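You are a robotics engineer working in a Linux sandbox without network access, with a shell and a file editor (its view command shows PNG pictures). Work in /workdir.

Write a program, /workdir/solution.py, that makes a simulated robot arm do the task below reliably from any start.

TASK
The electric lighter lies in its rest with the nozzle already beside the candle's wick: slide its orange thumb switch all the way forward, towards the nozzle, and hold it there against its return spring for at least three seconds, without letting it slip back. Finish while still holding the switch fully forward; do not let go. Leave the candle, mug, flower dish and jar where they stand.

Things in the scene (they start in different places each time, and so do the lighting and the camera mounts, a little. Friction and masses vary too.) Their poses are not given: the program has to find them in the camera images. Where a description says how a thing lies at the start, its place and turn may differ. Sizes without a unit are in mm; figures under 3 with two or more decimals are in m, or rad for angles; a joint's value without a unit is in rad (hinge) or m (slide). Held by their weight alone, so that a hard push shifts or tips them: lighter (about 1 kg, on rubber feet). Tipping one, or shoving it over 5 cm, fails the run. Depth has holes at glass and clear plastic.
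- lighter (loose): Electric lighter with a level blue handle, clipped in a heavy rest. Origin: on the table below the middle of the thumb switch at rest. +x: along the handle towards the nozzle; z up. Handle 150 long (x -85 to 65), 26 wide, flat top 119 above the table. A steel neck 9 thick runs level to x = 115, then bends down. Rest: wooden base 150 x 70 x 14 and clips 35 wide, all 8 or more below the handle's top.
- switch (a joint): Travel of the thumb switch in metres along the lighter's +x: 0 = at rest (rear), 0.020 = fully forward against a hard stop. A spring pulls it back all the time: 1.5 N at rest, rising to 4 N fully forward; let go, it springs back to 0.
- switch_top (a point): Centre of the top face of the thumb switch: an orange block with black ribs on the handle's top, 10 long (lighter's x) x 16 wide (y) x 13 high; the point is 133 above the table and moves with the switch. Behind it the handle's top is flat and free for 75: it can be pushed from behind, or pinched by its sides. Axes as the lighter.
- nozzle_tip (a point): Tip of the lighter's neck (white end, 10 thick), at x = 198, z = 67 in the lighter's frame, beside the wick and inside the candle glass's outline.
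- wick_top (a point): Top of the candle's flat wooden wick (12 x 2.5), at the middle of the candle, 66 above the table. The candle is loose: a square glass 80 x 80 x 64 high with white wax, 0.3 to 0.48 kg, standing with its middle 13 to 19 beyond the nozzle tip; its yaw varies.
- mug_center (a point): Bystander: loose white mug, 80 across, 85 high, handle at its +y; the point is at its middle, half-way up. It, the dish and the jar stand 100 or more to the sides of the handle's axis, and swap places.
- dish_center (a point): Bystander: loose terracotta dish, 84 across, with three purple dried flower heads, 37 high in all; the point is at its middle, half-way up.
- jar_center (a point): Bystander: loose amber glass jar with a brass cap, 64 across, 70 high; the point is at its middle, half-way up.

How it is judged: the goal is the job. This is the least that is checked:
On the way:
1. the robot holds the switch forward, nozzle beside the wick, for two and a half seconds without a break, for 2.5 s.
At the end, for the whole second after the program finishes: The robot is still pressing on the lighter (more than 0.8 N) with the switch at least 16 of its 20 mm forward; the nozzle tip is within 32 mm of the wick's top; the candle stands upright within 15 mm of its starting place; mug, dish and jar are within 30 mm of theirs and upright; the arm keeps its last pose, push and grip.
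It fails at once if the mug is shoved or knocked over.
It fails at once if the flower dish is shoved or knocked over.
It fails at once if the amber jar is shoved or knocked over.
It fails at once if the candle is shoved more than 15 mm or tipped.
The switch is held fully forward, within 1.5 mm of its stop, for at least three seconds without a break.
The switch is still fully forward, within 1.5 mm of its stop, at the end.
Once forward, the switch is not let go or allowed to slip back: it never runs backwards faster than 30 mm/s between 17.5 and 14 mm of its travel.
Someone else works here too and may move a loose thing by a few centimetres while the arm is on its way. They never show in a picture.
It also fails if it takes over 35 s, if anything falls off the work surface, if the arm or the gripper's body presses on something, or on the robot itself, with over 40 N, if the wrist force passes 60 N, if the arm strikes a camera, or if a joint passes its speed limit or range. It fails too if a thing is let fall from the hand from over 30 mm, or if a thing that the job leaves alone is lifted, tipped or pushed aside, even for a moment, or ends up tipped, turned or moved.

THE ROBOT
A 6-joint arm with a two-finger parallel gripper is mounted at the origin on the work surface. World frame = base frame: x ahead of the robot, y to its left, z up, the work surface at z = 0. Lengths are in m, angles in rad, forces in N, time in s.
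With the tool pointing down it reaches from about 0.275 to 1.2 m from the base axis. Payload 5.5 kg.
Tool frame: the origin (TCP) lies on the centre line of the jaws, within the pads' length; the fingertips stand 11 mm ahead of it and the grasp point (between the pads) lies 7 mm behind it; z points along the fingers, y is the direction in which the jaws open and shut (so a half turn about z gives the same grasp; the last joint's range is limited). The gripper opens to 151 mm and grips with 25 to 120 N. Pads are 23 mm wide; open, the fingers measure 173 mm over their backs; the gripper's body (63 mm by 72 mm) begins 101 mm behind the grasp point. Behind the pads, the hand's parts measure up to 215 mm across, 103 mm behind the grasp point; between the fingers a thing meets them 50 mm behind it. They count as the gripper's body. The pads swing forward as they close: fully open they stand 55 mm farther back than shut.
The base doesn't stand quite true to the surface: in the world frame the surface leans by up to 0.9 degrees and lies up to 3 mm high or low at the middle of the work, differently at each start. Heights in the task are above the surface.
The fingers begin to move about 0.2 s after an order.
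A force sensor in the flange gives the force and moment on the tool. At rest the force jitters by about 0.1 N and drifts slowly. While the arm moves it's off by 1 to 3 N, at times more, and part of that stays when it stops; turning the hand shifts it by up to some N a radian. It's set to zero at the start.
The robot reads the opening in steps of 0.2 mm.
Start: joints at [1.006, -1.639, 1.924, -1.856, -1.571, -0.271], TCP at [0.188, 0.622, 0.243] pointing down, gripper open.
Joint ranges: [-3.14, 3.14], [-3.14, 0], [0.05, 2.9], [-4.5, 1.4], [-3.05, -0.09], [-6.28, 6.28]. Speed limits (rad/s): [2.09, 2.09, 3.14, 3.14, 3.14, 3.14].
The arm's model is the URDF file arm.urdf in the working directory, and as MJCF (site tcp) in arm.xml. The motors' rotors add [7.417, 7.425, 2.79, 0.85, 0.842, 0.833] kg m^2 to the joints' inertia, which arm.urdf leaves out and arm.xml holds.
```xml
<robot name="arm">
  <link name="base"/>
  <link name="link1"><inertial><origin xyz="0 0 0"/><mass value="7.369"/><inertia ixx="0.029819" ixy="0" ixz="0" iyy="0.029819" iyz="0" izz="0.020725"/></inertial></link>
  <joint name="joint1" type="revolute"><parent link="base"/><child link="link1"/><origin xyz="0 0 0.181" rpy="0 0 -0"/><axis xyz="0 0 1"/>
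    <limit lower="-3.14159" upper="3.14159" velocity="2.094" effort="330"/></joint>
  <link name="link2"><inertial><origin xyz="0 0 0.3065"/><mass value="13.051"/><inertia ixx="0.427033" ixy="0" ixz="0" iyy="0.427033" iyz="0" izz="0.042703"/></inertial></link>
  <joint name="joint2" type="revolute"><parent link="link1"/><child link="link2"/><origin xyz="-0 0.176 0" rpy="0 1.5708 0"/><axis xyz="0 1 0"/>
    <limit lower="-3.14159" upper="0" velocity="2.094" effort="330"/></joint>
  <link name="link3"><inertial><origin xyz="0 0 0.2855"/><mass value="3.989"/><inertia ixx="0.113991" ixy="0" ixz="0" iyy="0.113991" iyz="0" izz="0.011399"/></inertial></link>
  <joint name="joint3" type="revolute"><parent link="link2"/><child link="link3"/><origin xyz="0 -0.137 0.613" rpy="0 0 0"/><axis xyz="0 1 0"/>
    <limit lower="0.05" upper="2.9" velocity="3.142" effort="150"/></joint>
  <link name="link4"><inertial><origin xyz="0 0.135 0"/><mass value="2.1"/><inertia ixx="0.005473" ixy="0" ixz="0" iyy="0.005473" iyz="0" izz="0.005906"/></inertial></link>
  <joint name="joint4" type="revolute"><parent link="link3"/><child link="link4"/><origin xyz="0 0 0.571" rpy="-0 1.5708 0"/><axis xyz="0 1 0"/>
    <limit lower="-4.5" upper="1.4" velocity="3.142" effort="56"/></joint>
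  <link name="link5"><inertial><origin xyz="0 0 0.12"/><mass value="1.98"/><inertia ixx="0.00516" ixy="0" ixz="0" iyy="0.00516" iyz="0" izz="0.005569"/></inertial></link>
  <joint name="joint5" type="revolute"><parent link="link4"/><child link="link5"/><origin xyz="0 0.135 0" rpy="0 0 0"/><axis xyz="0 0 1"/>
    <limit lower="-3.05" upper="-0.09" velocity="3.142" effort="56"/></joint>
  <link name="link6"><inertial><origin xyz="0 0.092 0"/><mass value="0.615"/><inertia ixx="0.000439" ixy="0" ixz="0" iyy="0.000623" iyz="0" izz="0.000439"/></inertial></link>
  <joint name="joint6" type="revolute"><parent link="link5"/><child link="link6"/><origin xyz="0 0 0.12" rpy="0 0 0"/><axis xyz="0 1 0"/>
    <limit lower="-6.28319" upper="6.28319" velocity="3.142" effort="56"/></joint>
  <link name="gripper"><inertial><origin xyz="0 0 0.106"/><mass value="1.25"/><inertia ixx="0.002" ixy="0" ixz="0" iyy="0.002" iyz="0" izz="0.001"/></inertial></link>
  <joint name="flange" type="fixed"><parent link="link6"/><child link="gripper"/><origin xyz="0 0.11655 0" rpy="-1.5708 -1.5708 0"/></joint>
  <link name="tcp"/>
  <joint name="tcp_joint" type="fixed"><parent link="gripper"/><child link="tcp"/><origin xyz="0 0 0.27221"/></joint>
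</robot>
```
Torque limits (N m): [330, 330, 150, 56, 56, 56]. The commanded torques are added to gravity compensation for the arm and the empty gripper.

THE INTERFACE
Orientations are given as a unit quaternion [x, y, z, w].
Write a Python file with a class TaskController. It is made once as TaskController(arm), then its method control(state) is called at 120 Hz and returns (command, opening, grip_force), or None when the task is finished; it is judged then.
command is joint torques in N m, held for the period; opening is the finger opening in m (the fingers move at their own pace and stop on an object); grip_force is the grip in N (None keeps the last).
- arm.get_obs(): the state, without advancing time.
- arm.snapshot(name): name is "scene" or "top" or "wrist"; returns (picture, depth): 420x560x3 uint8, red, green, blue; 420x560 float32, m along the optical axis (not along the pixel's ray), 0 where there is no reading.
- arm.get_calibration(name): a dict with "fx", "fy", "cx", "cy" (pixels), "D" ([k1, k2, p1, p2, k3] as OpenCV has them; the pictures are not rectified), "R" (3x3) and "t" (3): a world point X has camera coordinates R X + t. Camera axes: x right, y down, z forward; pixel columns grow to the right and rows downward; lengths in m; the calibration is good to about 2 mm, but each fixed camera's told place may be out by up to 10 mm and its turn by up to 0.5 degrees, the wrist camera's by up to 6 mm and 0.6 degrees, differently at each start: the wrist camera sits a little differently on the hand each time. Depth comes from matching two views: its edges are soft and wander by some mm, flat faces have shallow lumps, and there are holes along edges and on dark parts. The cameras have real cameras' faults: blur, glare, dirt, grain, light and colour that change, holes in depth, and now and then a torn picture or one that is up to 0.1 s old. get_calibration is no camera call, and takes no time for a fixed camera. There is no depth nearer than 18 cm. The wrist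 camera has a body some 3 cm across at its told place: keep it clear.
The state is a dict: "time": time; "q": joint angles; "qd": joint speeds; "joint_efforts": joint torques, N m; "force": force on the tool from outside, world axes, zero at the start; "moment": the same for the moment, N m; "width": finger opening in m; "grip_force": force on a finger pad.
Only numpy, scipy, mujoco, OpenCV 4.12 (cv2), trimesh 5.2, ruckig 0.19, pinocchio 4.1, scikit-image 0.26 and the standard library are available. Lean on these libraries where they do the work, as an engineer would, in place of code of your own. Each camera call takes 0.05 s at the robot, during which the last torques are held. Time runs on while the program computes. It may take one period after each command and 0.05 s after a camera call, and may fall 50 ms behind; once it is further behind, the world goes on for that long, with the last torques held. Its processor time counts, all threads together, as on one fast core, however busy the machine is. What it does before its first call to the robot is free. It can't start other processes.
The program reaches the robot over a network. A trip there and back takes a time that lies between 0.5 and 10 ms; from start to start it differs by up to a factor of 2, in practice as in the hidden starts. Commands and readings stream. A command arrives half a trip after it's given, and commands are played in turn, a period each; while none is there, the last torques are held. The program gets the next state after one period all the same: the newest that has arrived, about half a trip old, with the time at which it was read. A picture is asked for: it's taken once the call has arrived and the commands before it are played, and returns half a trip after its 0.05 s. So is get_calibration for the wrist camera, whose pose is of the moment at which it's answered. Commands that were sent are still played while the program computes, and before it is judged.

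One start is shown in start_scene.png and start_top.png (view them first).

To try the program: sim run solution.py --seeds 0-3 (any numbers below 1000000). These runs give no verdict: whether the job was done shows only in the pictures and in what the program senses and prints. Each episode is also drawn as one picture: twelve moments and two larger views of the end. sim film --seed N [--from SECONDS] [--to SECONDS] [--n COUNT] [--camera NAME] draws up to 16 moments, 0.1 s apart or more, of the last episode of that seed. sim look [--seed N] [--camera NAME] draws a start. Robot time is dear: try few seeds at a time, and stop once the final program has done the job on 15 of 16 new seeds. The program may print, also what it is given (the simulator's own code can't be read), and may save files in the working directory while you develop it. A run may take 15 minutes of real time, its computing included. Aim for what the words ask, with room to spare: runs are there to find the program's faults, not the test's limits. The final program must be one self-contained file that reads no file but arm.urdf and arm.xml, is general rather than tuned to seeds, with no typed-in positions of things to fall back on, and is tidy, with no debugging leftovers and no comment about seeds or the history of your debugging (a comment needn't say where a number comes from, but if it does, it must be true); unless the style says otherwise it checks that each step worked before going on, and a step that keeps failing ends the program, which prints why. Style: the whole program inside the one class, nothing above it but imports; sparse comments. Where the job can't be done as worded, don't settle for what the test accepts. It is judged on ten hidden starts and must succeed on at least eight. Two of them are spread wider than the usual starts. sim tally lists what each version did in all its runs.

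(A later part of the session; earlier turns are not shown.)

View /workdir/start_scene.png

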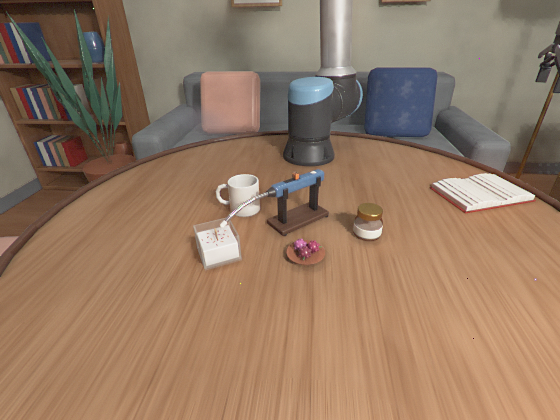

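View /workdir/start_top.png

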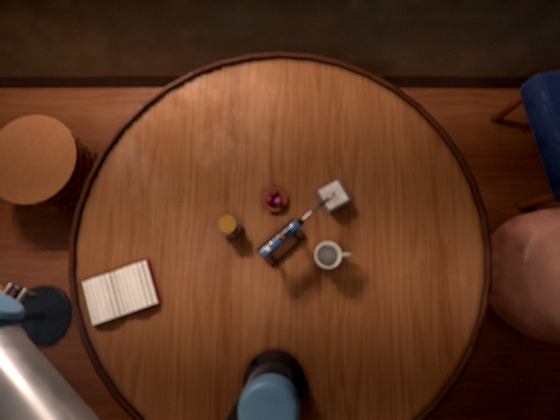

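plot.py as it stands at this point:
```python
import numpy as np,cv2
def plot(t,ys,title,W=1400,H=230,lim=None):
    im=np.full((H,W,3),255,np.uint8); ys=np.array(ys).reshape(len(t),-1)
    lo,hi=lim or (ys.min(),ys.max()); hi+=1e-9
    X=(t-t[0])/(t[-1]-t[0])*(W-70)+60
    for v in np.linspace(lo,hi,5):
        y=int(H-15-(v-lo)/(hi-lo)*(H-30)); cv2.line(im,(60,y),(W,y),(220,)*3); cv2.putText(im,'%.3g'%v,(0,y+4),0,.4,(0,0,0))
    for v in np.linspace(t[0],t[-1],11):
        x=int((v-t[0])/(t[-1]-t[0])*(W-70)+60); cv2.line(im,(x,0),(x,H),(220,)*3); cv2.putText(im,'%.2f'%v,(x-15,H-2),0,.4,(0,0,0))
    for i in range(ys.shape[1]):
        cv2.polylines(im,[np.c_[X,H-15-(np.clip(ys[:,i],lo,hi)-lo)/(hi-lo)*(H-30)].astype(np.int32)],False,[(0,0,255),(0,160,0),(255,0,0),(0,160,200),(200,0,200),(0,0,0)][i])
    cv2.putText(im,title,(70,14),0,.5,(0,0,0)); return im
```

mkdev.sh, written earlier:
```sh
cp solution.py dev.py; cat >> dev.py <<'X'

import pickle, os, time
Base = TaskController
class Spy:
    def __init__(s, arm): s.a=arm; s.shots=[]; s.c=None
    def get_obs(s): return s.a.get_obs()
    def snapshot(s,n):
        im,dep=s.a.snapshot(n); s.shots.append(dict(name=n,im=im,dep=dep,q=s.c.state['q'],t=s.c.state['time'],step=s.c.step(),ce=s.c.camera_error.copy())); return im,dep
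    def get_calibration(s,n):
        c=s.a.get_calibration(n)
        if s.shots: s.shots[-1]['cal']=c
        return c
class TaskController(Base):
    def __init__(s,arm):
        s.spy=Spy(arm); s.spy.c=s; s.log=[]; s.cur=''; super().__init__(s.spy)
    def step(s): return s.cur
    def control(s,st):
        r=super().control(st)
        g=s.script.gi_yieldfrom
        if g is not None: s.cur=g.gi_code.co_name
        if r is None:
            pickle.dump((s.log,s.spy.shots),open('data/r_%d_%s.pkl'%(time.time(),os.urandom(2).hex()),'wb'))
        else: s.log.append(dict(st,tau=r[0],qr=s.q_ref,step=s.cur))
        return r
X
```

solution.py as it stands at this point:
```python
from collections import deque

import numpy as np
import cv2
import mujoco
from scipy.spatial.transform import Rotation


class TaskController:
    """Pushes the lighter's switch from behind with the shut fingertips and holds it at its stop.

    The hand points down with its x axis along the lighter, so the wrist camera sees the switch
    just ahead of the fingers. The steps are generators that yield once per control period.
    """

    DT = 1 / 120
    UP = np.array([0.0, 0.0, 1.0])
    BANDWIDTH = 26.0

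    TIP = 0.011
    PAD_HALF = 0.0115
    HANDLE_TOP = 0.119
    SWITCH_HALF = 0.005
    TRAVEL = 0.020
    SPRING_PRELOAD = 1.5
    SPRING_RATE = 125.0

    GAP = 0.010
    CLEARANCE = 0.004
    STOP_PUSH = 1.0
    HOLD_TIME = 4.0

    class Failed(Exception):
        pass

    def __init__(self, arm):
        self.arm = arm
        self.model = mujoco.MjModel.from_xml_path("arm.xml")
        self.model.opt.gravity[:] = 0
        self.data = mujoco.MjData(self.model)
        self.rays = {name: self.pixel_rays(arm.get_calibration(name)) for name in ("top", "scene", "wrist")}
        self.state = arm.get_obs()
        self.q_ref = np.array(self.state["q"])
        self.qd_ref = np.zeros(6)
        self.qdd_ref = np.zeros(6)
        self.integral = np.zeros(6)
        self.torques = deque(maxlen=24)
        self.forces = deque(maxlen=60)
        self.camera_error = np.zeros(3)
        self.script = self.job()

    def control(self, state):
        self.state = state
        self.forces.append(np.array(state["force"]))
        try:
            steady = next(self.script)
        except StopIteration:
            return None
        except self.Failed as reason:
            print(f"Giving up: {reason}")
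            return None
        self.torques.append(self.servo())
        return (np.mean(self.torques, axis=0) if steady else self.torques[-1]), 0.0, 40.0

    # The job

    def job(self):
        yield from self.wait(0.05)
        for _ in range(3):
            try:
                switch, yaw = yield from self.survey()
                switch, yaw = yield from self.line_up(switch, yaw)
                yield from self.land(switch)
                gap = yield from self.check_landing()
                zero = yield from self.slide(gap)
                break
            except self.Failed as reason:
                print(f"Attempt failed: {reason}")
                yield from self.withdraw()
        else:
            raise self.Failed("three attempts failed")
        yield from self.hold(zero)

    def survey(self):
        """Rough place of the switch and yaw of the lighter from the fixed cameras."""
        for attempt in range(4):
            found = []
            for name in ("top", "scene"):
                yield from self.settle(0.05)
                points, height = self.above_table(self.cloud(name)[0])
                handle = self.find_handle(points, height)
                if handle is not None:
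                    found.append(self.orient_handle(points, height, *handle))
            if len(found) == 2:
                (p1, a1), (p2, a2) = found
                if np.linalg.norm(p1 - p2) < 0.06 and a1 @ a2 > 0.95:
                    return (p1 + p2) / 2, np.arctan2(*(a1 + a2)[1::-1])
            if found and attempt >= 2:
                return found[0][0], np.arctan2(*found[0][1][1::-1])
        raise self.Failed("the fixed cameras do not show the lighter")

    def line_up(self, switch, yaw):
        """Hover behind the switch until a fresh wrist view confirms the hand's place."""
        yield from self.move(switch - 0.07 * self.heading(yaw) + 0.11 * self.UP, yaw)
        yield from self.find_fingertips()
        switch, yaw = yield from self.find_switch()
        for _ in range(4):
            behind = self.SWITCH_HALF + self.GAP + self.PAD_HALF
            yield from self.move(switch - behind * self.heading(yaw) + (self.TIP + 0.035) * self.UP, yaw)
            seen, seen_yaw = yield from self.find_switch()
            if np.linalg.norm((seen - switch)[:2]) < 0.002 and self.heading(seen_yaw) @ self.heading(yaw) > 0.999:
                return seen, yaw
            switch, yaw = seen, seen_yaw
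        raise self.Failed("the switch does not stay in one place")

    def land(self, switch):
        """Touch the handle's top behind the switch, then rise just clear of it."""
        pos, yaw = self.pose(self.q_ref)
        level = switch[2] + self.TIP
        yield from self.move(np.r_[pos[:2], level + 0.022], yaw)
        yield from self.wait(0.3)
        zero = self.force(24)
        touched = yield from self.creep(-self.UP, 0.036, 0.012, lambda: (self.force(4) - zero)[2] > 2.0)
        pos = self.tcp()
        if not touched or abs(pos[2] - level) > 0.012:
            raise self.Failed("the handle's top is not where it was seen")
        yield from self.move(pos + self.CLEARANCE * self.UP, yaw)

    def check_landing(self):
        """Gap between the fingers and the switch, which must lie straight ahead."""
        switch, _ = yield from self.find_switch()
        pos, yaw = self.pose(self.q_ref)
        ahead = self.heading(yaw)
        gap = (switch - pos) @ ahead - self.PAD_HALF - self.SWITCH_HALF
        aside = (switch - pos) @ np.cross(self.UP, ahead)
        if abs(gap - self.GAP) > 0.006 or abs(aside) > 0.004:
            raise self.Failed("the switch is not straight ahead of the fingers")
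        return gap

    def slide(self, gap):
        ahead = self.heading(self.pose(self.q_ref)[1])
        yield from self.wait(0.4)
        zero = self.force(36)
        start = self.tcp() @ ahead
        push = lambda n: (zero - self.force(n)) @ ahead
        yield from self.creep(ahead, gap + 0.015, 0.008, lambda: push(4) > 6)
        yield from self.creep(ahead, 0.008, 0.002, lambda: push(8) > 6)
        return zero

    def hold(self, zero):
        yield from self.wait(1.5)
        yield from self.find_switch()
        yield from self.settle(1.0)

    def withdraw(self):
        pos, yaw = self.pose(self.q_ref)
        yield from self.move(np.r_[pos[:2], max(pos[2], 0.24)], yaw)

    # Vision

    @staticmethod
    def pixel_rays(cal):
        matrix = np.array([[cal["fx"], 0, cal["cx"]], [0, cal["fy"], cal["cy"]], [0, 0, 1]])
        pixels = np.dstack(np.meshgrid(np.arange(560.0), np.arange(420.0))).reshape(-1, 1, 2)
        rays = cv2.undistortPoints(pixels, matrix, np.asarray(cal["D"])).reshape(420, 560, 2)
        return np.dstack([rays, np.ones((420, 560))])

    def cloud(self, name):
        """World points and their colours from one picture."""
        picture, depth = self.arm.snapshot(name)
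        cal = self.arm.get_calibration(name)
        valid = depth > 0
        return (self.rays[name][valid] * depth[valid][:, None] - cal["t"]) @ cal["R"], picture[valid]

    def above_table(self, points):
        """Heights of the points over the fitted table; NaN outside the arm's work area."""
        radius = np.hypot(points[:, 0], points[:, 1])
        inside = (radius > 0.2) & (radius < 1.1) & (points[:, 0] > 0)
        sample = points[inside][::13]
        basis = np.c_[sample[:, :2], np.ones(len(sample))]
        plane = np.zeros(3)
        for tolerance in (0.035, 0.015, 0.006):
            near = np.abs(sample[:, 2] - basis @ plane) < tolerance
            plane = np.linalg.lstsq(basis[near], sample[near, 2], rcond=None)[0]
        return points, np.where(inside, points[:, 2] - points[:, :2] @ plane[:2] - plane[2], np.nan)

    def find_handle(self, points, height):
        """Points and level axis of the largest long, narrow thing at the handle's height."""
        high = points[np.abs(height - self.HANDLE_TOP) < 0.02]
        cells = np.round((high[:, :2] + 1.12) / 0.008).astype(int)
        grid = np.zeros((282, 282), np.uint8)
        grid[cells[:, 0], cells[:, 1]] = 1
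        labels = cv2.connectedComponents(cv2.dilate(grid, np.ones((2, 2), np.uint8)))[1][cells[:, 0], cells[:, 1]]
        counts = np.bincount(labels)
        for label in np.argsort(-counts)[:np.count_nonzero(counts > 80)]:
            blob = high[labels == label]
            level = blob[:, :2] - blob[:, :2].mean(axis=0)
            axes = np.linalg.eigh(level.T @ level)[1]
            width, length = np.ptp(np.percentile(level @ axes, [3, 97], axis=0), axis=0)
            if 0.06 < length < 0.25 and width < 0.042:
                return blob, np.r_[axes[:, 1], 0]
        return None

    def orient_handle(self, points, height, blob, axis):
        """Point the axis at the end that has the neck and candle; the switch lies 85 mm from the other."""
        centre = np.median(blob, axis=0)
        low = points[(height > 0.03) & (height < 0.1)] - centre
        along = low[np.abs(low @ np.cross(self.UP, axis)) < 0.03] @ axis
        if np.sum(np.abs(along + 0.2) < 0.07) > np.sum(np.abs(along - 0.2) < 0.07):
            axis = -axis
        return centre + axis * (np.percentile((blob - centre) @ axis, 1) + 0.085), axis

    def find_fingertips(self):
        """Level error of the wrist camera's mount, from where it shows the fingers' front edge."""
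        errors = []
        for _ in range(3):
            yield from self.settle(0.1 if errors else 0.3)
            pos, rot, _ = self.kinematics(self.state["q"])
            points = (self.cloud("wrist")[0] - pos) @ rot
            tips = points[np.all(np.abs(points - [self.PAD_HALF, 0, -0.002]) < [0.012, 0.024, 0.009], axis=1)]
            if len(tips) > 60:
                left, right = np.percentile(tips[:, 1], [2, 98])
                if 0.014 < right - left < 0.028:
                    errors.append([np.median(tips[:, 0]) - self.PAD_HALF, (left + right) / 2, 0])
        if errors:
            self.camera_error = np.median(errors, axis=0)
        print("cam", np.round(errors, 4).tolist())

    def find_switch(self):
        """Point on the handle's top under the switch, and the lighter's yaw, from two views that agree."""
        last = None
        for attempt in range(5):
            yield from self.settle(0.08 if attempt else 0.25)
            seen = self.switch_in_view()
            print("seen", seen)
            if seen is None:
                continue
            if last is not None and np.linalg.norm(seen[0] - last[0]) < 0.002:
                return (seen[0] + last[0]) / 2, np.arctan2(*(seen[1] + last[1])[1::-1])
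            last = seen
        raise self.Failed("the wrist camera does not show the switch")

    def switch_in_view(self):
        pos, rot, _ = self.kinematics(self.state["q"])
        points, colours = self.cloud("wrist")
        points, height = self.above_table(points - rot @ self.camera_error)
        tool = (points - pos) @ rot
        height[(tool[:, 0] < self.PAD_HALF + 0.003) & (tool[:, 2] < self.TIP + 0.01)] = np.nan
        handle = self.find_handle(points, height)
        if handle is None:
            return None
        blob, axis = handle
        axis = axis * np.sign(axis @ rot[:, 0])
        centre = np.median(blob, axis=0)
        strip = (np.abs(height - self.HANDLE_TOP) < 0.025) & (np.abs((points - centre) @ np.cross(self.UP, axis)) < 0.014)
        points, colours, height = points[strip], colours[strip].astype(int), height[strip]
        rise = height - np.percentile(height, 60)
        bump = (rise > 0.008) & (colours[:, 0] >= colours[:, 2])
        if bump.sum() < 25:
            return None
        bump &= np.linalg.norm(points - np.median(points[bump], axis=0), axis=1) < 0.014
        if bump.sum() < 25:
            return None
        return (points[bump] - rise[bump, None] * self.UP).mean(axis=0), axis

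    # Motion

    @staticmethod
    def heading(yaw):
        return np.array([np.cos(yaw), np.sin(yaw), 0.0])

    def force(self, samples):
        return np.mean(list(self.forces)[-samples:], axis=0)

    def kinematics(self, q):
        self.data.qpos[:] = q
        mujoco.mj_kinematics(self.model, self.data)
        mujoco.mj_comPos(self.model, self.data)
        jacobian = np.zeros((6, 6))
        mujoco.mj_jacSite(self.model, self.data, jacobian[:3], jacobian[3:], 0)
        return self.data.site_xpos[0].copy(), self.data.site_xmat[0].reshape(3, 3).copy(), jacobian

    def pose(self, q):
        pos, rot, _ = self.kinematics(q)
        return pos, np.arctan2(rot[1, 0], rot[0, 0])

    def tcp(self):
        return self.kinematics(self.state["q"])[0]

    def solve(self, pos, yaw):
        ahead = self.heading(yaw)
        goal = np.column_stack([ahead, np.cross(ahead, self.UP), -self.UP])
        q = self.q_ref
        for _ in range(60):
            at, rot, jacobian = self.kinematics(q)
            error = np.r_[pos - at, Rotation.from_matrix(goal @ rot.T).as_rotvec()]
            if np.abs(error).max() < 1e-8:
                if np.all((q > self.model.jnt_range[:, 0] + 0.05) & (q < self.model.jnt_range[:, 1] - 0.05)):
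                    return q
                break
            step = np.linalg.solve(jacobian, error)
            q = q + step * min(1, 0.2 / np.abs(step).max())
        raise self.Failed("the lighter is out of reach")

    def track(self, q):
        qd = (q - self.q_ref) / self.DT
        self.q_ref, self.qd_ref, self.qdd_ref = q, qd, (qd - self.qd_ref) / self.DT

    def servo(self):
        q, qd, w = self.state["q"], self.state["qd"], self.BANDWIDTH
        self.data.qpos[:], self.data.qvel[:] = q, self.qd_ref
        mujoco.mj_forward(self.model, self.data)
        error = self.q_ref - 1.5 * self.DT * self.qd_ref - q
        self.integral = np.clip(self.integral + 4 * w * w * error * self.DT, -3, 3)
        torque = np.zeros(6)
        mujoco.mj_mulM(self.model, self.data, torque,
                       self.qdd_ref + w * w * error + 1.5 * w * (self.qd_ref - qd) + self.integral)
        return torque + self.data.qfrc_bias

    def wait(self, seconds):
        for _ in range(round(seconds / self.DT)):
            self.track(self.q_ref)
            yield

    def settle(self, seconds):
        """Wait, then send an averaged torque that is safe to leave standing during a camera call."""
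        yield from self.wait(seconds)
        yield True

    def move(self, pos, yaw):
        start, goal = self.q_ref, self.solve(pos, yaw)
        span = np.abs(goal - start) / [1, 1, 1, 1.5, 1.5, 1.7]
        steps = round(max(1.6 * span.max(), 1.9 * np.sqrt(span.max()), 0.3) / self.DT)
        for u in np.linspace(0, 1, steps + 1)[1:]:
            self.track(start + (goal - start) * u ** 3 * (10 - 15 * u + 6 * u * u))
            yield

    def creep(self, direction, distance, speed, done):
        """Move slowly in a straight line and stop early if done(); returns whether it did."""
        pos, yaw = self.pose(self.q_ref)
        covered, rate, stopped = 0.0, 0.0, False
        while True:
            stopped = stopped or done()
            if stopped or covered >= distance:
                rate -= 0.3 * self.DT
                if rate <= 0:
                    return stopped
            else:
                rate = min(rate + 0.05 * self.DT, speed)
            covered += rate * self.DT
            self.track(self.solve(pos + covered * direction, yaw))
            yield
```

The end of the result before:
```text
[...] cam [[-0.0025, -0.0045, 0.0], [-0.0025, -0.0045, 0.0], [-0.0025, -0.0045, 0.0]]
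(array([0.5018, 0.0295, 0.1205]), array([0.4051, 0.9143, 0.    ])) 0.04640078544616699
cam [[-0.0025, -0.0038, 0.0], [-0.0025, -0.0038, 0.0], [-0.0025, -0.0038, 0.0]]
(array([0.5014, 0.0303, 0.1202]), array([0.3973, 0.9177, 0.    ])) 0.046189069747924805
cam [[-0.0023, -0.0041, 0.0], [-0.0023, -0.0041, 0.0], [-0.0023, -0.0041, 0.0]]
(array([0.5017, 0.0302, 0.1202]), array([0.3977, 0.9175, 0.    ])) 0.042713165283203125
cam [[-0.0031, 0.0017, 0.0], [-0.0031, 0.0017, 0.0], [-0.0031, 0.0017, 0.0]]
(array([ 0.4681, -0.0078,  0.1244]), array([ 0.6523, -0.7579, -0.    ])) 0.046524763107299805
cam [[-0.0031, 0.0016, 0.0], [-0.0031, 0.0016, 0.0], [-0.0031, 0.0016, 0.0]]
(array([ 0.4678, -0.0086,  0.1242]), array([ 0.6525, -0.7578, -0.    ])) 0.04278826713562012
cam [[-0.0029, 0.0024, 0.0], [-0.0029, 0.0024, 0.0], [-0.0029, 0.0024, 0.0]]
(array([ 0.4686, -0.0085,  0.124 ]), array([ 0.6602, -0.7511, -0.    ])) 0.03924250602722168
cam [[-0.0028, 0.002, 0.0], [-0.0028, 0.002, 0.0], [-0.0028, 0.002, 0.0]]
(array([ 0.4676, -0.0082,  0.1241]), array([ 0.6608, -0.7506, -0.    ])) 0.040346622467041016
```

```bash
cd /workdir; sim run dev.py --seeds 3-4
cat > v4.py <<'E'
import pickle,glob,numpy as np,cv2,sys,mujoco
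from plot import plot
m=mujoco.MjModel.from_xml_path('arm.xml');d=mujoco.MjData(m)
def fk(q):
    d.qpos=q;mujoco.mj_kinematics(m,d);mujoco.mj_comPos(m,d);J=np.zeros((6,6));mujoco.mj_jacSite(m,d,J[:3],J[3:],0);return d.site_xpos[0].copy(),d.site_xmat[0].reshape(3,3).copy(),J
pl=[];ims=[]
N=int(sys.argv[1])
for f in sorted(glob.glob('data/r_*.pkl'))[-N:]:
    log,shots=pickle.load(open(f,'rb'))
    log=[l for l in log if l['step'] in('land','check_landing','slide','hold')]
    g=lambda k:np.array([l[k] for l in log])
    R=fk(log[-1]['q'])[1]; K=[fk(q) for q in g('q')]; P=np.array([k[0] for k in K])@R; Pr=np.array([fk(q)[0] for q in g('qr')])@R
    i0=[l['step'] for l in log].index('slide')
    F=-g('force')@R; F-=F[i0:i0+40].mean(0); t=g('time')
    Ft=np.array([np.linalg.solve(k[2].T,tau)[:3] for k,tau in zip(K,g('tau'))])@R; Ft-=Ft[i0:i0+40].mean(0)
    sm=lambda a:np.convolve(a,np.ones(12)/12,'same')
    pl+=[plot(t,np.c_[F,sm(Ft[:,0])],f+' F',lim=(-2,8),H=260),plot(t,np.c_[(P-Pr)*1e3],'err',lim=(-.5,.5),H=110)]
    x=(P[i0:,0]-P[i0,0])*1e3
    im=plot(np.r_[0,x,35],np.r_[0,sm(F[:,0])[i0:],0],'F vs x',lim=(0,8),H=220); pl.append(im)
    w=[s for s in shots if s['name']=='wrist']
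    for s in ([s for s in w if s['step']=='check_landing'][-1],w[-1]): ims.append(cv2.resize(s['im'][90:250,235:315,::-1],None,fx=5,fy=5,interpolation=cv2.INTER_CUBIC))
cv2.imwrite('pics/b.png',np.vstack(pl));cv2.imwrite('pics/a.png',np.hstack(ims))
E
python v4.py 2
```

View /workdir/pics/b.png

View /workdir/pics/a.png

```text
seed 3: ran (18.39 s, 0.12 s of it while the program computed)
  peaks (forces smoothed over 0.04 s; joint_speed as a share of its limit): {'wrist_N': 9.87, 'joint_speed': 0.56}
  printed:
    cam [[-0.0003, 0.0012, 0.0], [-0.0001, 0.0006, 0.0], [0.0001, 0.0005, 0.0]]
    seen (array([0.42925519, 0.01981848, 0.11706457]), array([ 0.9135358 ,  0.40675833, -0.        ]))
    seen (array([0.42909575, 0.0201484 , 0.1170981 ]), array([ 0.91330268,  0.4072815 , -0.        ]))
    seen (array([0.42957339, 0.01948284, 0.11696655]), array([ 0.91157992,  0.41112291, -0.        ]))
    seen (array([0.42936235, 0.01981686, 0.11699845]), array([ 0.91153497,  0.41122258, -0.        ]))
    seen (array([0.42972208, 0.01951042, 0.11700051]), array([ 0.91052312,  0.41345816, -0.        ]))
    seen (array([0.43013797, 0.0195643 , 0.11709251]), array([ 0.91054613,  0.41340748, -0.        ]))
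    seen (array([0.44958882, 0.02815044, 0.11652445]), array([ 0.91248749,  0.40910461, -0.        ]))
    seen (array([0.44952041, 0.02823078, 0.1163207 ]), array([ 0.91185134,  0.41052057, -0.        ]))
seed 4: ran (19.59 s, 0.05 s of it while the program computed)
  peaks (forces smoothed over 0.04 s; joint_speed as a share of its limit): {'wrist_N': 6.48, 'joint_speed': 0.52}
  printed:
    cam [[0.0003, 0.0008, 0.0], [0.0005, 0.0003, 0.0], [0.0009, 0.0004, 0.0]]
    seen (array([0.60213055, 0.00254683, 0.11664667]), array([ 0.66999882, -0.74236217, -0.        ]))
    seen (array([0.60196268, 0.00256757, 0.11658747]), array([ 0.67247623, -0.74011872, -0.        ]))
    seen (array([0.60230145, 0.00135657, 0.1165436 ]), array([ 0.67213909, -0.74042491, -0.        ]))
    seen (array([0.60224357, 0.00155414, 0.11635083]), array([ 0.66733987, -0.74475332, -0.        ]))
    seen (array([0.60259971, 0.00131573, 0.11618279]), array([ 0.67591869, -0.7369762 , -0.        ]))
    seen (array([0.60288373, 0.00148904, 0.1162493 ]), array([ 0.67635152, -0.736579  , -0.        ]))
    seen (array([ 0.6201276 , -0.01749863,  0.11536295]), array([ 0.67918385, -0.73396819, -0.        ]))
    seen (array([ 0.61987986, -0.01753049,  0.11526359]), array([ 0.67988116, -0.73332231, -0.        ]))
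seed 3 drawn, picture: /workdir/pics/film_11_3.png
seed 4 drawn, picture: /workdir/pics/film_11_4.png
2 run
```

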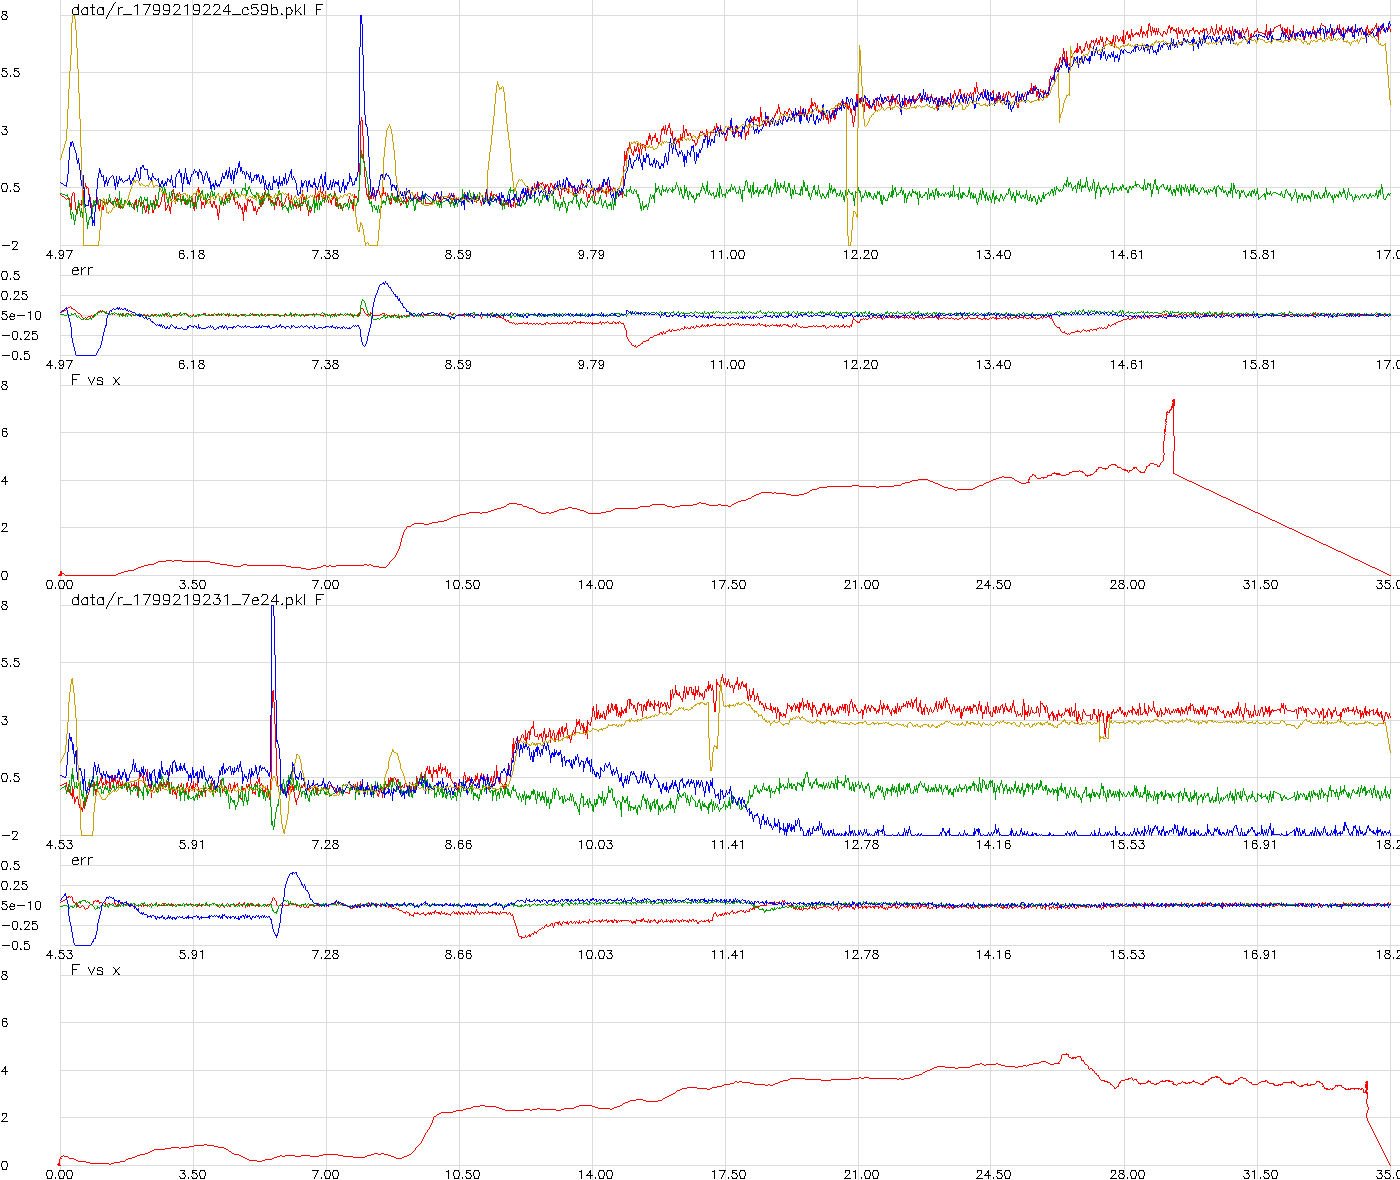

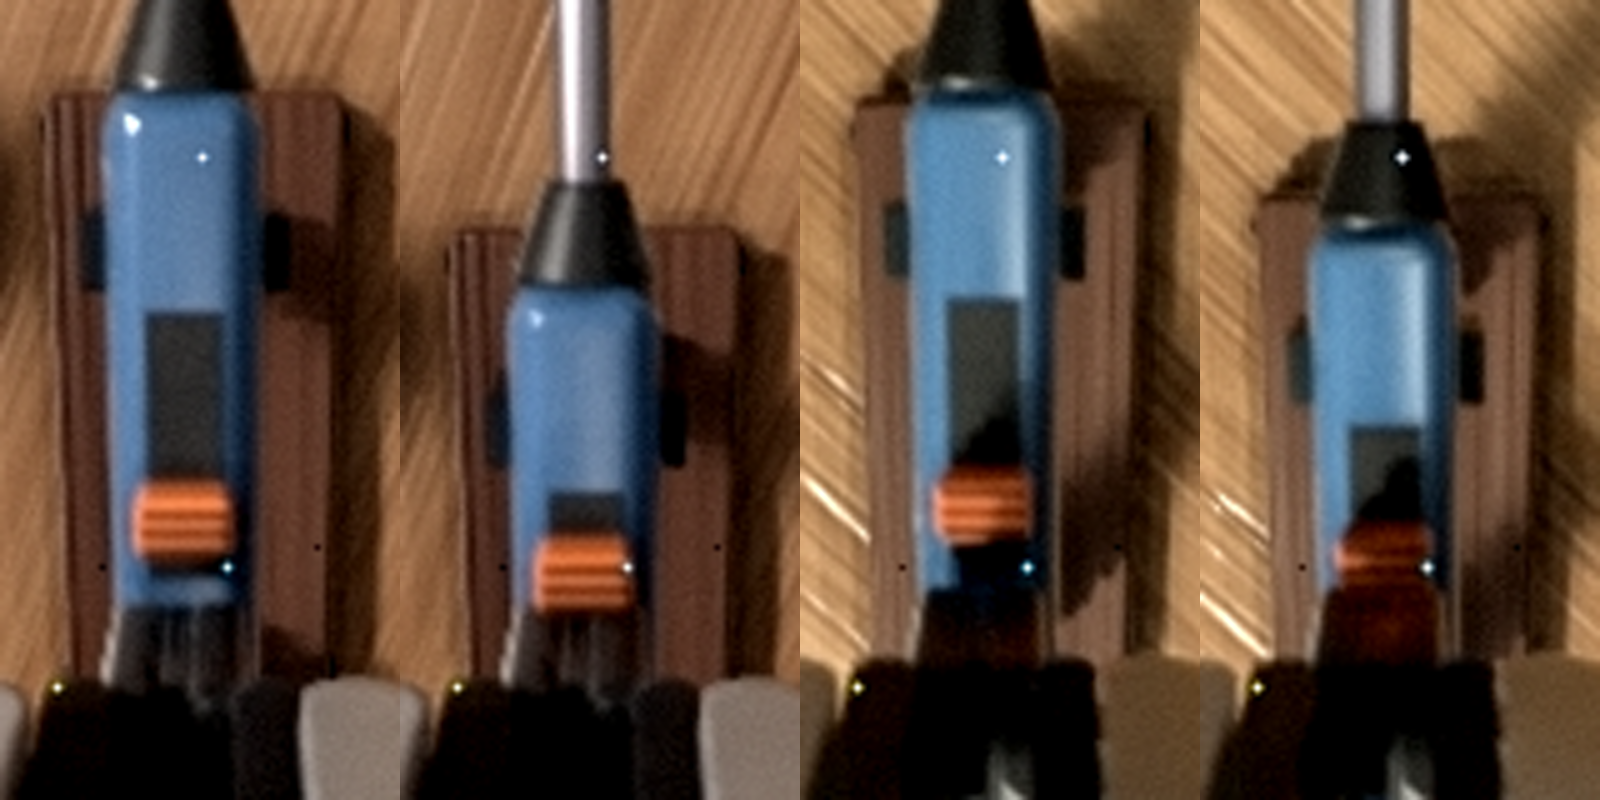

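```bash
cd /workdir; mv data/r_* old/; cat > ed.py <<'E'
import re
s=open('solution.py').read()
def rep(a,b):
    global s
    assert s.count(a)==1,a
    s=s.replace(a,b)
def between(a,b,new):
    global s
    i=s.index(a); j=s.index(b,i); s=s[:i]+new+s[j:]
between('    """Pushes the','    class Failed','''    """Slides the lighter's switch like a thumb and holds it against its stop.

    The spring alone can be enough to slide the whole lighter, so the shut fingertips bear down on
    the switch's rear top edge, pinning the rest to the table, while a capped force drives it forward.
    The steps are generators that yield once per control period.
    """

    DT = 1 / 120
    UP = np.array([0.0, 0.0, 1.0])
    BANDWIDTH = 26.0

    TIP = 0.011
    PAD_HALF = 0.0115
    HANDLE_TOP = 0.119
    SWITCH_RISE = 0.014
    SWITCH_HALF = 0.005
    TRAVEL = 0.020
    SPRING_PRELOAD = 1.5
    SPRING_RATE = 125.0

    TILT = np.radians(15)
    PRESS = 16.0
    PUSH = 5.5
    HOLD_TIME = 4.5

''')
rep('''        self.camera_error = np.zeros(3)
''','''        self.camera_error = np.zeros(3)
        self.applied = None
''')
between('    def job(self)','    def survey','''    def job(self):
        for _ in range(3):
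            try:
                switch, yaw = yield from self.survey()
                switch, yaw = yield from self.line_up(switch, yaw)
                yield from self.land(switch, yaw)
                yield from self.slide()
                break
            except self.Failed as reason:
                print(f"Attempt failed: {reason}")
                yield from self.withdraw()
                if self.state["time"] > 19:
                    raise self.Failed("no time is left for another attempt")
        else:
            raise self.Failed("three attempts failed")
        yield from self.hold()

''')
between('    def line_up','    # Vision','''    def line_up(self, switch, yaw):
        """Hover behind the switch until a fresh wrist view confirms the hand's place."""
        yield from self.move(self.perch(switch, yaw, behind=0.05, above=0.085), yaw)
        yield from self.find_fingertips()
        switch, yaw = yield from self.find_switch()
        for _ in range(4):
            yield from self.move(self.perch(switch, yaw, behind=0.022, above=0.022), yaw)
            seen, seen_yaw = yield from self.find_switch()
            if np.linalg.norm((seen - switch)[:2]) < 0.004 and self.heading(seen_yaw) @ self.heading(yaw) > 0.998:
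                return seen, seen_yaw
            switch, yaw = seen, seen_yaw
        raise self.Failed("the switch does not stay in one place")

    def perch(self, switch, yaw, behind, above):
        """TCP position that has the middle of the fingertips behind and above the switch's rear top edge."""
        edge = switch - (self.SWITCH_HALF + behind) * self.heading(yaw) + (self.SWITCH_RISE + above) * self.UP
        return edge - self.TIP * self.attitude(yaw)[:, 2]

    def land(self, switch, yaw):
        """Lower the fingertips onto the switch and bear down on it."""
        yield from self.move(self.perch(switch, yaw, behind=0, above=0.012), yaw)
        yield from self.wait(0.5)
        self.force_zero, free_integral = self.force(24), self.integral
        touched = yield from self.creep(-self.UP, 0.022, 0.01, lambda: self.load(4)[2] < -3.0)
        if not touched:
            raise self.Failed("the switch is not where it was seen")
        self.integral = free_integral
        self.anchor = self.tcp()
        for share in np.linspace(0.15, 1, 60):
            yield from self.bear(0.0, share * self.PRESS)
        if self.load(12)[2] > -0.5 * self.PRESS or self.anchor[2] - self.tcp()[2] > 0.005:
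            raise self.Failed("the fingertips found no hold on the switch")

    def slide(self):
        """Run the switch through its travel, then load it against the stop."""
        for share in self.ease(2.4):
            yield from self.bear(share * self.TRAVEL, self.PRESS)
        for share in self.ease(0.8):
            yield from self.bear(self.TRAVEL, self.PRESS, seat=share)
        yield from self.press_stop(0.4)
        if self.travel() < self.TRAVEL - 0.003:
            raise self.Failed(f"the switch stopped after {1000 * self.travel():.1f} mm")

    def press_stop(self, seconds):
        for _ in range(round(seconds / self.DT)):
            yield from self.bear(self.TRAVEL, self.PRESS, seat=1.0)
            if self.travel() > self.TRAVEL + 0.006:
                raise self.Failed("the hand ran on past the switch's stop")

    def hold(self):
        start = self.travel()
        yield from self.press_stop(self.HOLD_TIME)
        drift, (push, _, lift) = self.travel() - start, self.load(60)
        if drift < -0.001 or push < 3.0:
            raise self.Failed(f"the hold was not kept: drift {1000 * drift:.1f} mm, push {push:.1f} N")
        print(f"Holding the switch forward: travel {1000 * self.travel():.1f} mm, drift {1000 * drift:.2f} mm, "
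              f"push {push:.1f} N, press {-lift:.1f} N")
        yield True

    def withdraw(self):
        """Let the switch back gently if it is held, then rise clear."""
        if self.applied is not None:
            start = np.clip(self.travel(), 0, self.TRAVEL)
            for share in self.ease(0.2 + 75 * start):
                yield from self.bear((1 - share) * start, self.PRESS)
            self.applied = None
            self.q_ref, self.qd_ref = np.array(self.state["q"]), np.zeros(6)
        pos, yaw = self.pose(self.q_ref)
        yield from self.move(np.r_[pos[:2], max(pos[2], 0.24)], yaw)

    # Contact

    def bear(self, goal, press, seat=0.0):
        """One period on the switch: follow the goal travel with a capped push; seat=1 pushes with the cap."""
        pos, yaw = self.pose(self.q_ref)
        ahead = self.heading(yaw)
        side = np.cross(self.UP, ahead)
        offset = self.tcp() - self.anchor
        self.track(self.solve(self.anchor + goal * ahead, yaw))
        spring = min(self.SPRING_PRELOAD, 3000 * goal) + self.SPRING_RATE * goal
        push = np.clip(spring + 1500 * (goal - offset @ ahead), -self.PUSH, self.PUSH)
        push += seat * (self.PUSH - push)
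        self.applied = push * ahead - 600 * (offset @ side) * side - (press + 600 * offset[2]) * self.UP
        yield

    def travel(self):
        return (self.tcp() - self.anchor) @ self.heading(self.pose(self.q_ref)[1])

    def load(self, samples):
        """Measured force of the hand on the lighter: forward, left, up."""
        ahead = self.heading(self.pose(self.q_ref)[1])
        return np.array([ahead, np.cross(self.UP, ahead), self.UP]) @ (self.force_zero - self.force(samples))

''')
rep('''        print("cam", np.round(errors, 4).tolist())
''','')
rep('''            print("seen", seen)
''','')
rep('''    def force(self, samples):''','''    def attitude(self, yaw):
        """Hand rotation: x along the lighter, fingers down and slanted towards the nozzle."""
        return Rotation.from_euler("ZYX", [yaw, -self.TILT, np.pi]).as_matrix()

    def ease(self, seconds):
        u = np.linspace(0, 1, round(seconds / self.DT) + 1)[1:]
        return u ** 3 * (10 - 15 * u + 6 * u * u)

    def force(self, samples):''')
rep('''        ahead = self.heading(yaw)
        goal = np.column_stack([ahead, np.cross(ahead, self.UP), -self.UP])
        q = self.q_ref
''','''        goal, q = self.attitude(yaw), self.q_ref
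''')
between('    def servo','    def wait','''    def servo(self):
        """Joint position control in free space; on the switch, a set force with the hand's attitude kept."""
        q, qd, w = self.state["q"], self.state["qd"], self.BANDWIDTH
        error = self.q_ref - 1.5 * self.DT * self.qd_ref - q
        acceleration = 1.5 * w * (self.qd_ref - qd) + self.integral
        if self.applied is None:
            self.integral = np.clip(self.integral + 4 * w * w * error * self.DT, -3, 3)
            acceleration += self.qdd_ref + w * w * error
            contact = 0
        else:
            jacobian = self.kinematics(q)[2]
            contact = jacobian.T @ np.r_[self.applied, 300 * jacobian[3:] @ error]
        self.data.qpos[:], self.data.qvel[:] = q, self.qd_ref
        mujoco.mj_forward(self.model, self.data)
        torque = np.zeros(6)
        mujoco.mj_mulM(self.model, self.data, torque, acceleration)
        return torque + self.data.qfrc_bias + contact

''')
between('        steps = round(max(1.6','    def creep','''        for share in self.ease(max(1.6 * span.max(), 1.9 * np.sqrt(span.max()), 0.3)):
            self.track(start + share * (goal - start))
            yield

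''')
rep('''        pos, yaw = self.pose(self.q_ref)
        ahead = self.heading(yaw)
        side =''','''        yaw = self.pose(self.q_ref)[1]
        ahead = self.heading(yaw)
        side =''')
rep('''        self.applied = push * ahead - 600 * (offset @ side) * side - (press + 600 * offset[2]) * self.UP
''','''        if self.applied is None:
            self.qd_ref = np.zeros(6)
        self.applied = push * ahead - 600 * (offset @ side) * side - (press + 600 * offset[2]) * self.UP
''')
rep('''        if self.applied is None:
            self.qd_ref = np.zeros(6)
''','')
rep('''        self.anchor = self.tcp()
''','''        self.anchor = self.tcp()
        self.q_ref = self.solve(self.anchor, yaw)
''')
rep('''        self.applied = None
        self.script''','''        self.applied = self.anchor = self.force_zero = None
        self.script''')
open('solution.py','w').write(s)
E
python ed.py; sed -i "s/s.log.append(dict(st,/s.log.append(dict(st,applied=s.applied,/" mkdev.sh
python - <<'E'
s=open('mkdev.sh').read()
s=s.replace("        if r is None:\n","        if r is None:\n            s.cur='end'; s.spy.snapshot('wrist'); s.spy.get_calibration('wrist')\n")
s=s.replace("    def step(s)","    def switch_in_view(s):\n        r=super().switch_in_view(); print('seen',round(s.state['time'],1),None if r is None else (np.round(r[0]*1e3,1),round(np.degrees(np.arctan2(r[1][1],r[1][0])),1)),np.round(s.camera_error*1e3,1)); return r\n    def step(s)")
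open('mkdev.sh','w').write(s)
s=open('v4.py').read()
s=s.replace("R=fk(log[-1]['q'])[1];","R=fk(log[-1]['q'])[1]; a=R[:,0]*[1,1,0]; a/=np.linalg.norm(a); R=np.c_[a,np.cross(a,[0,0,1]),[0,0,-1]];")
s=s.replace("i0=[l['step'] for l in log].index('slide')","i0=[l['applied'] is not None for l in log].index(True); i1=int(np.argmax(P[:,2]>P[i0,2]-.006))-30")
s=s.replace("F[i0:i0+40].mean(0)","F[i1-10:i1+20].mean(0)").replace("Ft[i0:i0+40].mean(0)","Ft[i1-10:i1+20].mean(0)").replace("lim=(-2,8),H=260","lim=(-2,18),H=260").replace("lim=(-.5,.5),H=110","lim=(-2,2),H=150").replace("=='check_landing'","=='line_up'").replace("[90:250,","[70:250,")
open('v4.py','w').write(s)
E
sh mkdev.sh; python -c "
import solution,numpy as np
print(solution.TaskController.attitude(solution.TaskController,0).round(3))"; sim run dev.py --seeds 3-4; python v4.py 2
```

View /workdir/pics/b.png

View /workdir/pics/a.png

```text
[[ 0.966 -0.     0.259]
 [-0.    -1.    -0.   ]
 [ 0.259  0.    -0.966]]
seed 3: ran (17.91 s, 0.12 s of it while the program computed)
  peaks (forces smoothed over 0.04 s; joint_speed as a share of its limit): {'wrist_N': 20.13, 'joint_speed': 0.56}
  printed:
    seen 4.1 (array([428.6,  18. , 116.8]), np.float64(24.4)) [-0.1 -0.1  0. ]
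    seen 4.2 (array([428. ,  18.5, 116.9]), np.float64(24.1)) [-0.1 -0.1  0. ]
    seen 5.2 (array([428.7,  17.7, 117.1]), np.float64(24.3)) [-0.1 -0.1  0. ]
    seen 5.3 (array([428.6,  18.1, 116.9]), np.float64(24.1)) [-0.1 -0.1  0. ]
    Holding the switch forward: travel 20.2 mm, drift 0.03 mm, push 6.6 N, press 15.9 N
seed 4: ran (16.22 s, 0.1 s of it while the program computed)
  peaks (forces smoothed over 0.04 s; joint_speed as a share of its limit): {'wrist_N': 20.08, 'joint_speed': 0.5}
  printed:
    seen 3.2 (array([603.1,   2. , 116.7]), np.float64(-47.6)) [0.6 0.1 0. ]
    seen 3.4 (array([602.9,   1.8, 116.7]), np.float64(-47.5)) [0.6 0.1 0. ]
    seen 4.3 (array([602.1,   1.2, 116.6]), np.float64(-47.6)) [0.6 0.1 0. ]
    seen 4.4 (array([602.4,   1.2, 116.4]), np.float64(-47.8)) [0.6 0.1 0. ]
    Holding the switch forward: travel 20.1 mm, drift 0.01 mm, push 5.9 N, press 16.0 N
seed 3 drawn, picture: /workdir/pics/film_13_3.png
seed 4 drawn, picture: /workdir/pics/film_13_4.png
2 run
```

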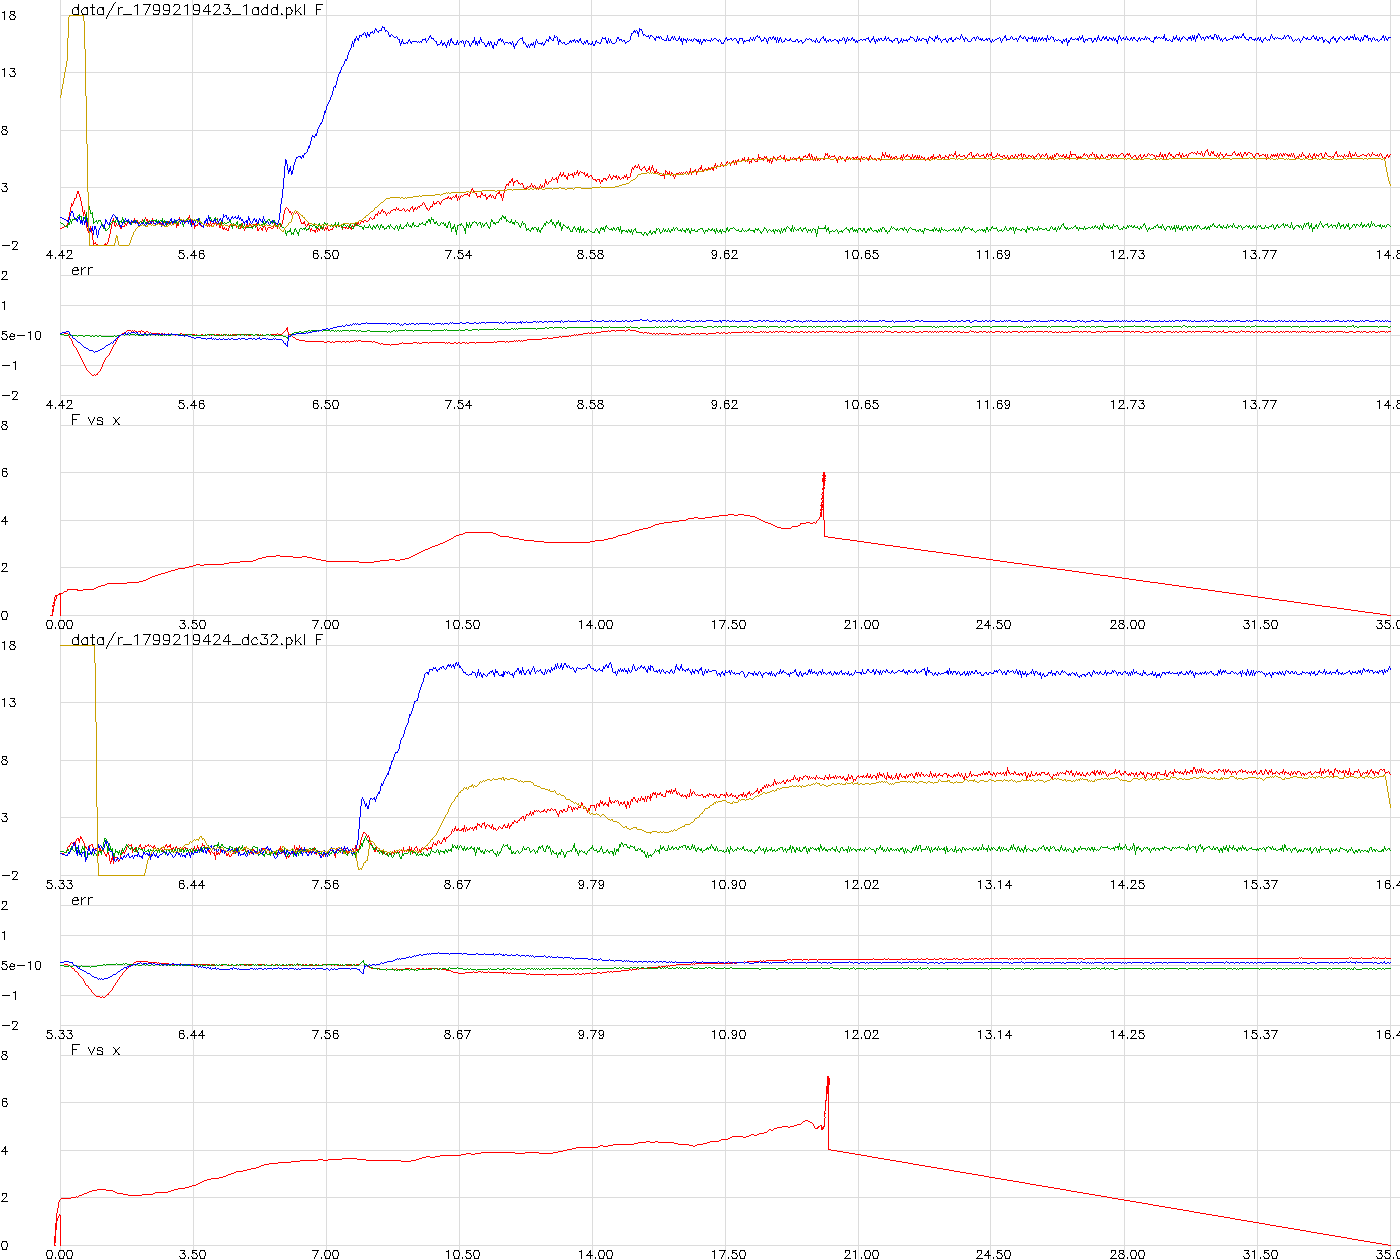

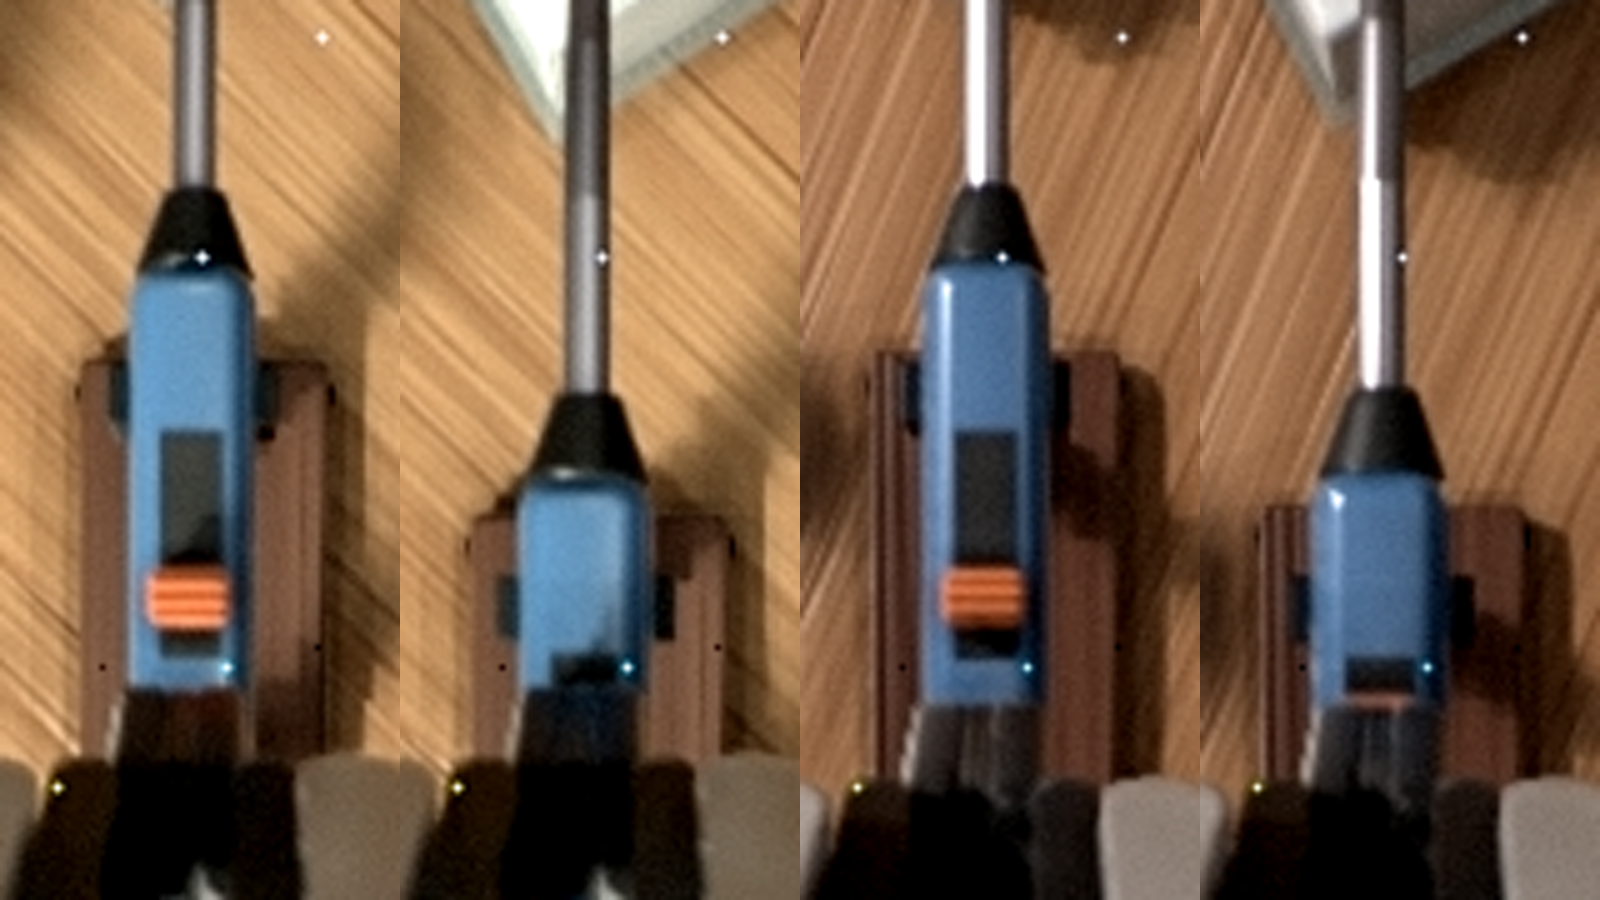

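```bash
cd /workdir; cat > v5.py <<'E'
import pickle,glob,numpy as np,mujoco
np.set_printoptions(precision=2,suppress=True)
m=mujoco.MjModel.from_xml_path('arm.xml');d=mujoco.MjData(m)
def fk(q):
    d.qpos=q;mujoco.mj_forward(m,d);J=np.zeros((6,6));mujoco.mj_jacSite(m,d,J[:3],J[3:],0);M=np.zeros((6,6));mujoco.mj_fullM(m,d,M);return d.site_xpos[0].copy(),d.site_xmat[0].reshape(3,3).copy(),J,M
for f in sorted(glob.glob('data/r_*.pkl')):
    log,shots=pickle.load(open(f,'rb'))
    L=[l for l in log if l['step']=='land' and l['applied'] is None]
    p,R,J,M=fk(L[-1]['q']); a=R[:,0]*[1,1,0]; a/=np.linalg.norm(a); B=np.c_[a,np.cross(a,[0,0,1]),[0,0,-1]]
    Ji=np.linalg.inv(J); print(f,'mass',np.diag(B.T@(Ji.T@M@Ji)[:3,:3]@B))
    for i in range(48,len(L)-12,24):
        print(i,(Ji.T@np.mean([l['tau'] for l in L[i:i+24]],0))[:3]@B, np.abs(L[i+23]['qr']-L[i+22]['qr']).max()>0)
    for l in log[-480::80]: print('hold',(Ji.T@l['tau'])[:3]@B,l['applied']@B)
E
python v5.py
```

```text
data/r_1799219423_1add.pkl mass [35.52 54.32 26.52]
48 [-1.51  0.32 -0.91] False
72 [ 0.08 -0.07  0.08] False
96 [ 0.42 -0.4   1.02] True
120 [ 0.17 -0.15  0.41] True
144 [ 0.03 -0.05  0.1 ] True
168 [ 0.08 -0.08  0.14] True
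Traceback (most recent call last):
  File "/workdir/v5.py", line 12, in <module>
    print(i,(Ji.T@np.mean([l['tau'] for l in L[i:i+24]],0))[:3]@B, np.abs(L[i+23]['qr']-L[i+22]['qr']).max()>0)
                                                                          ~^^^^^^
IndexError: list index out of range
```

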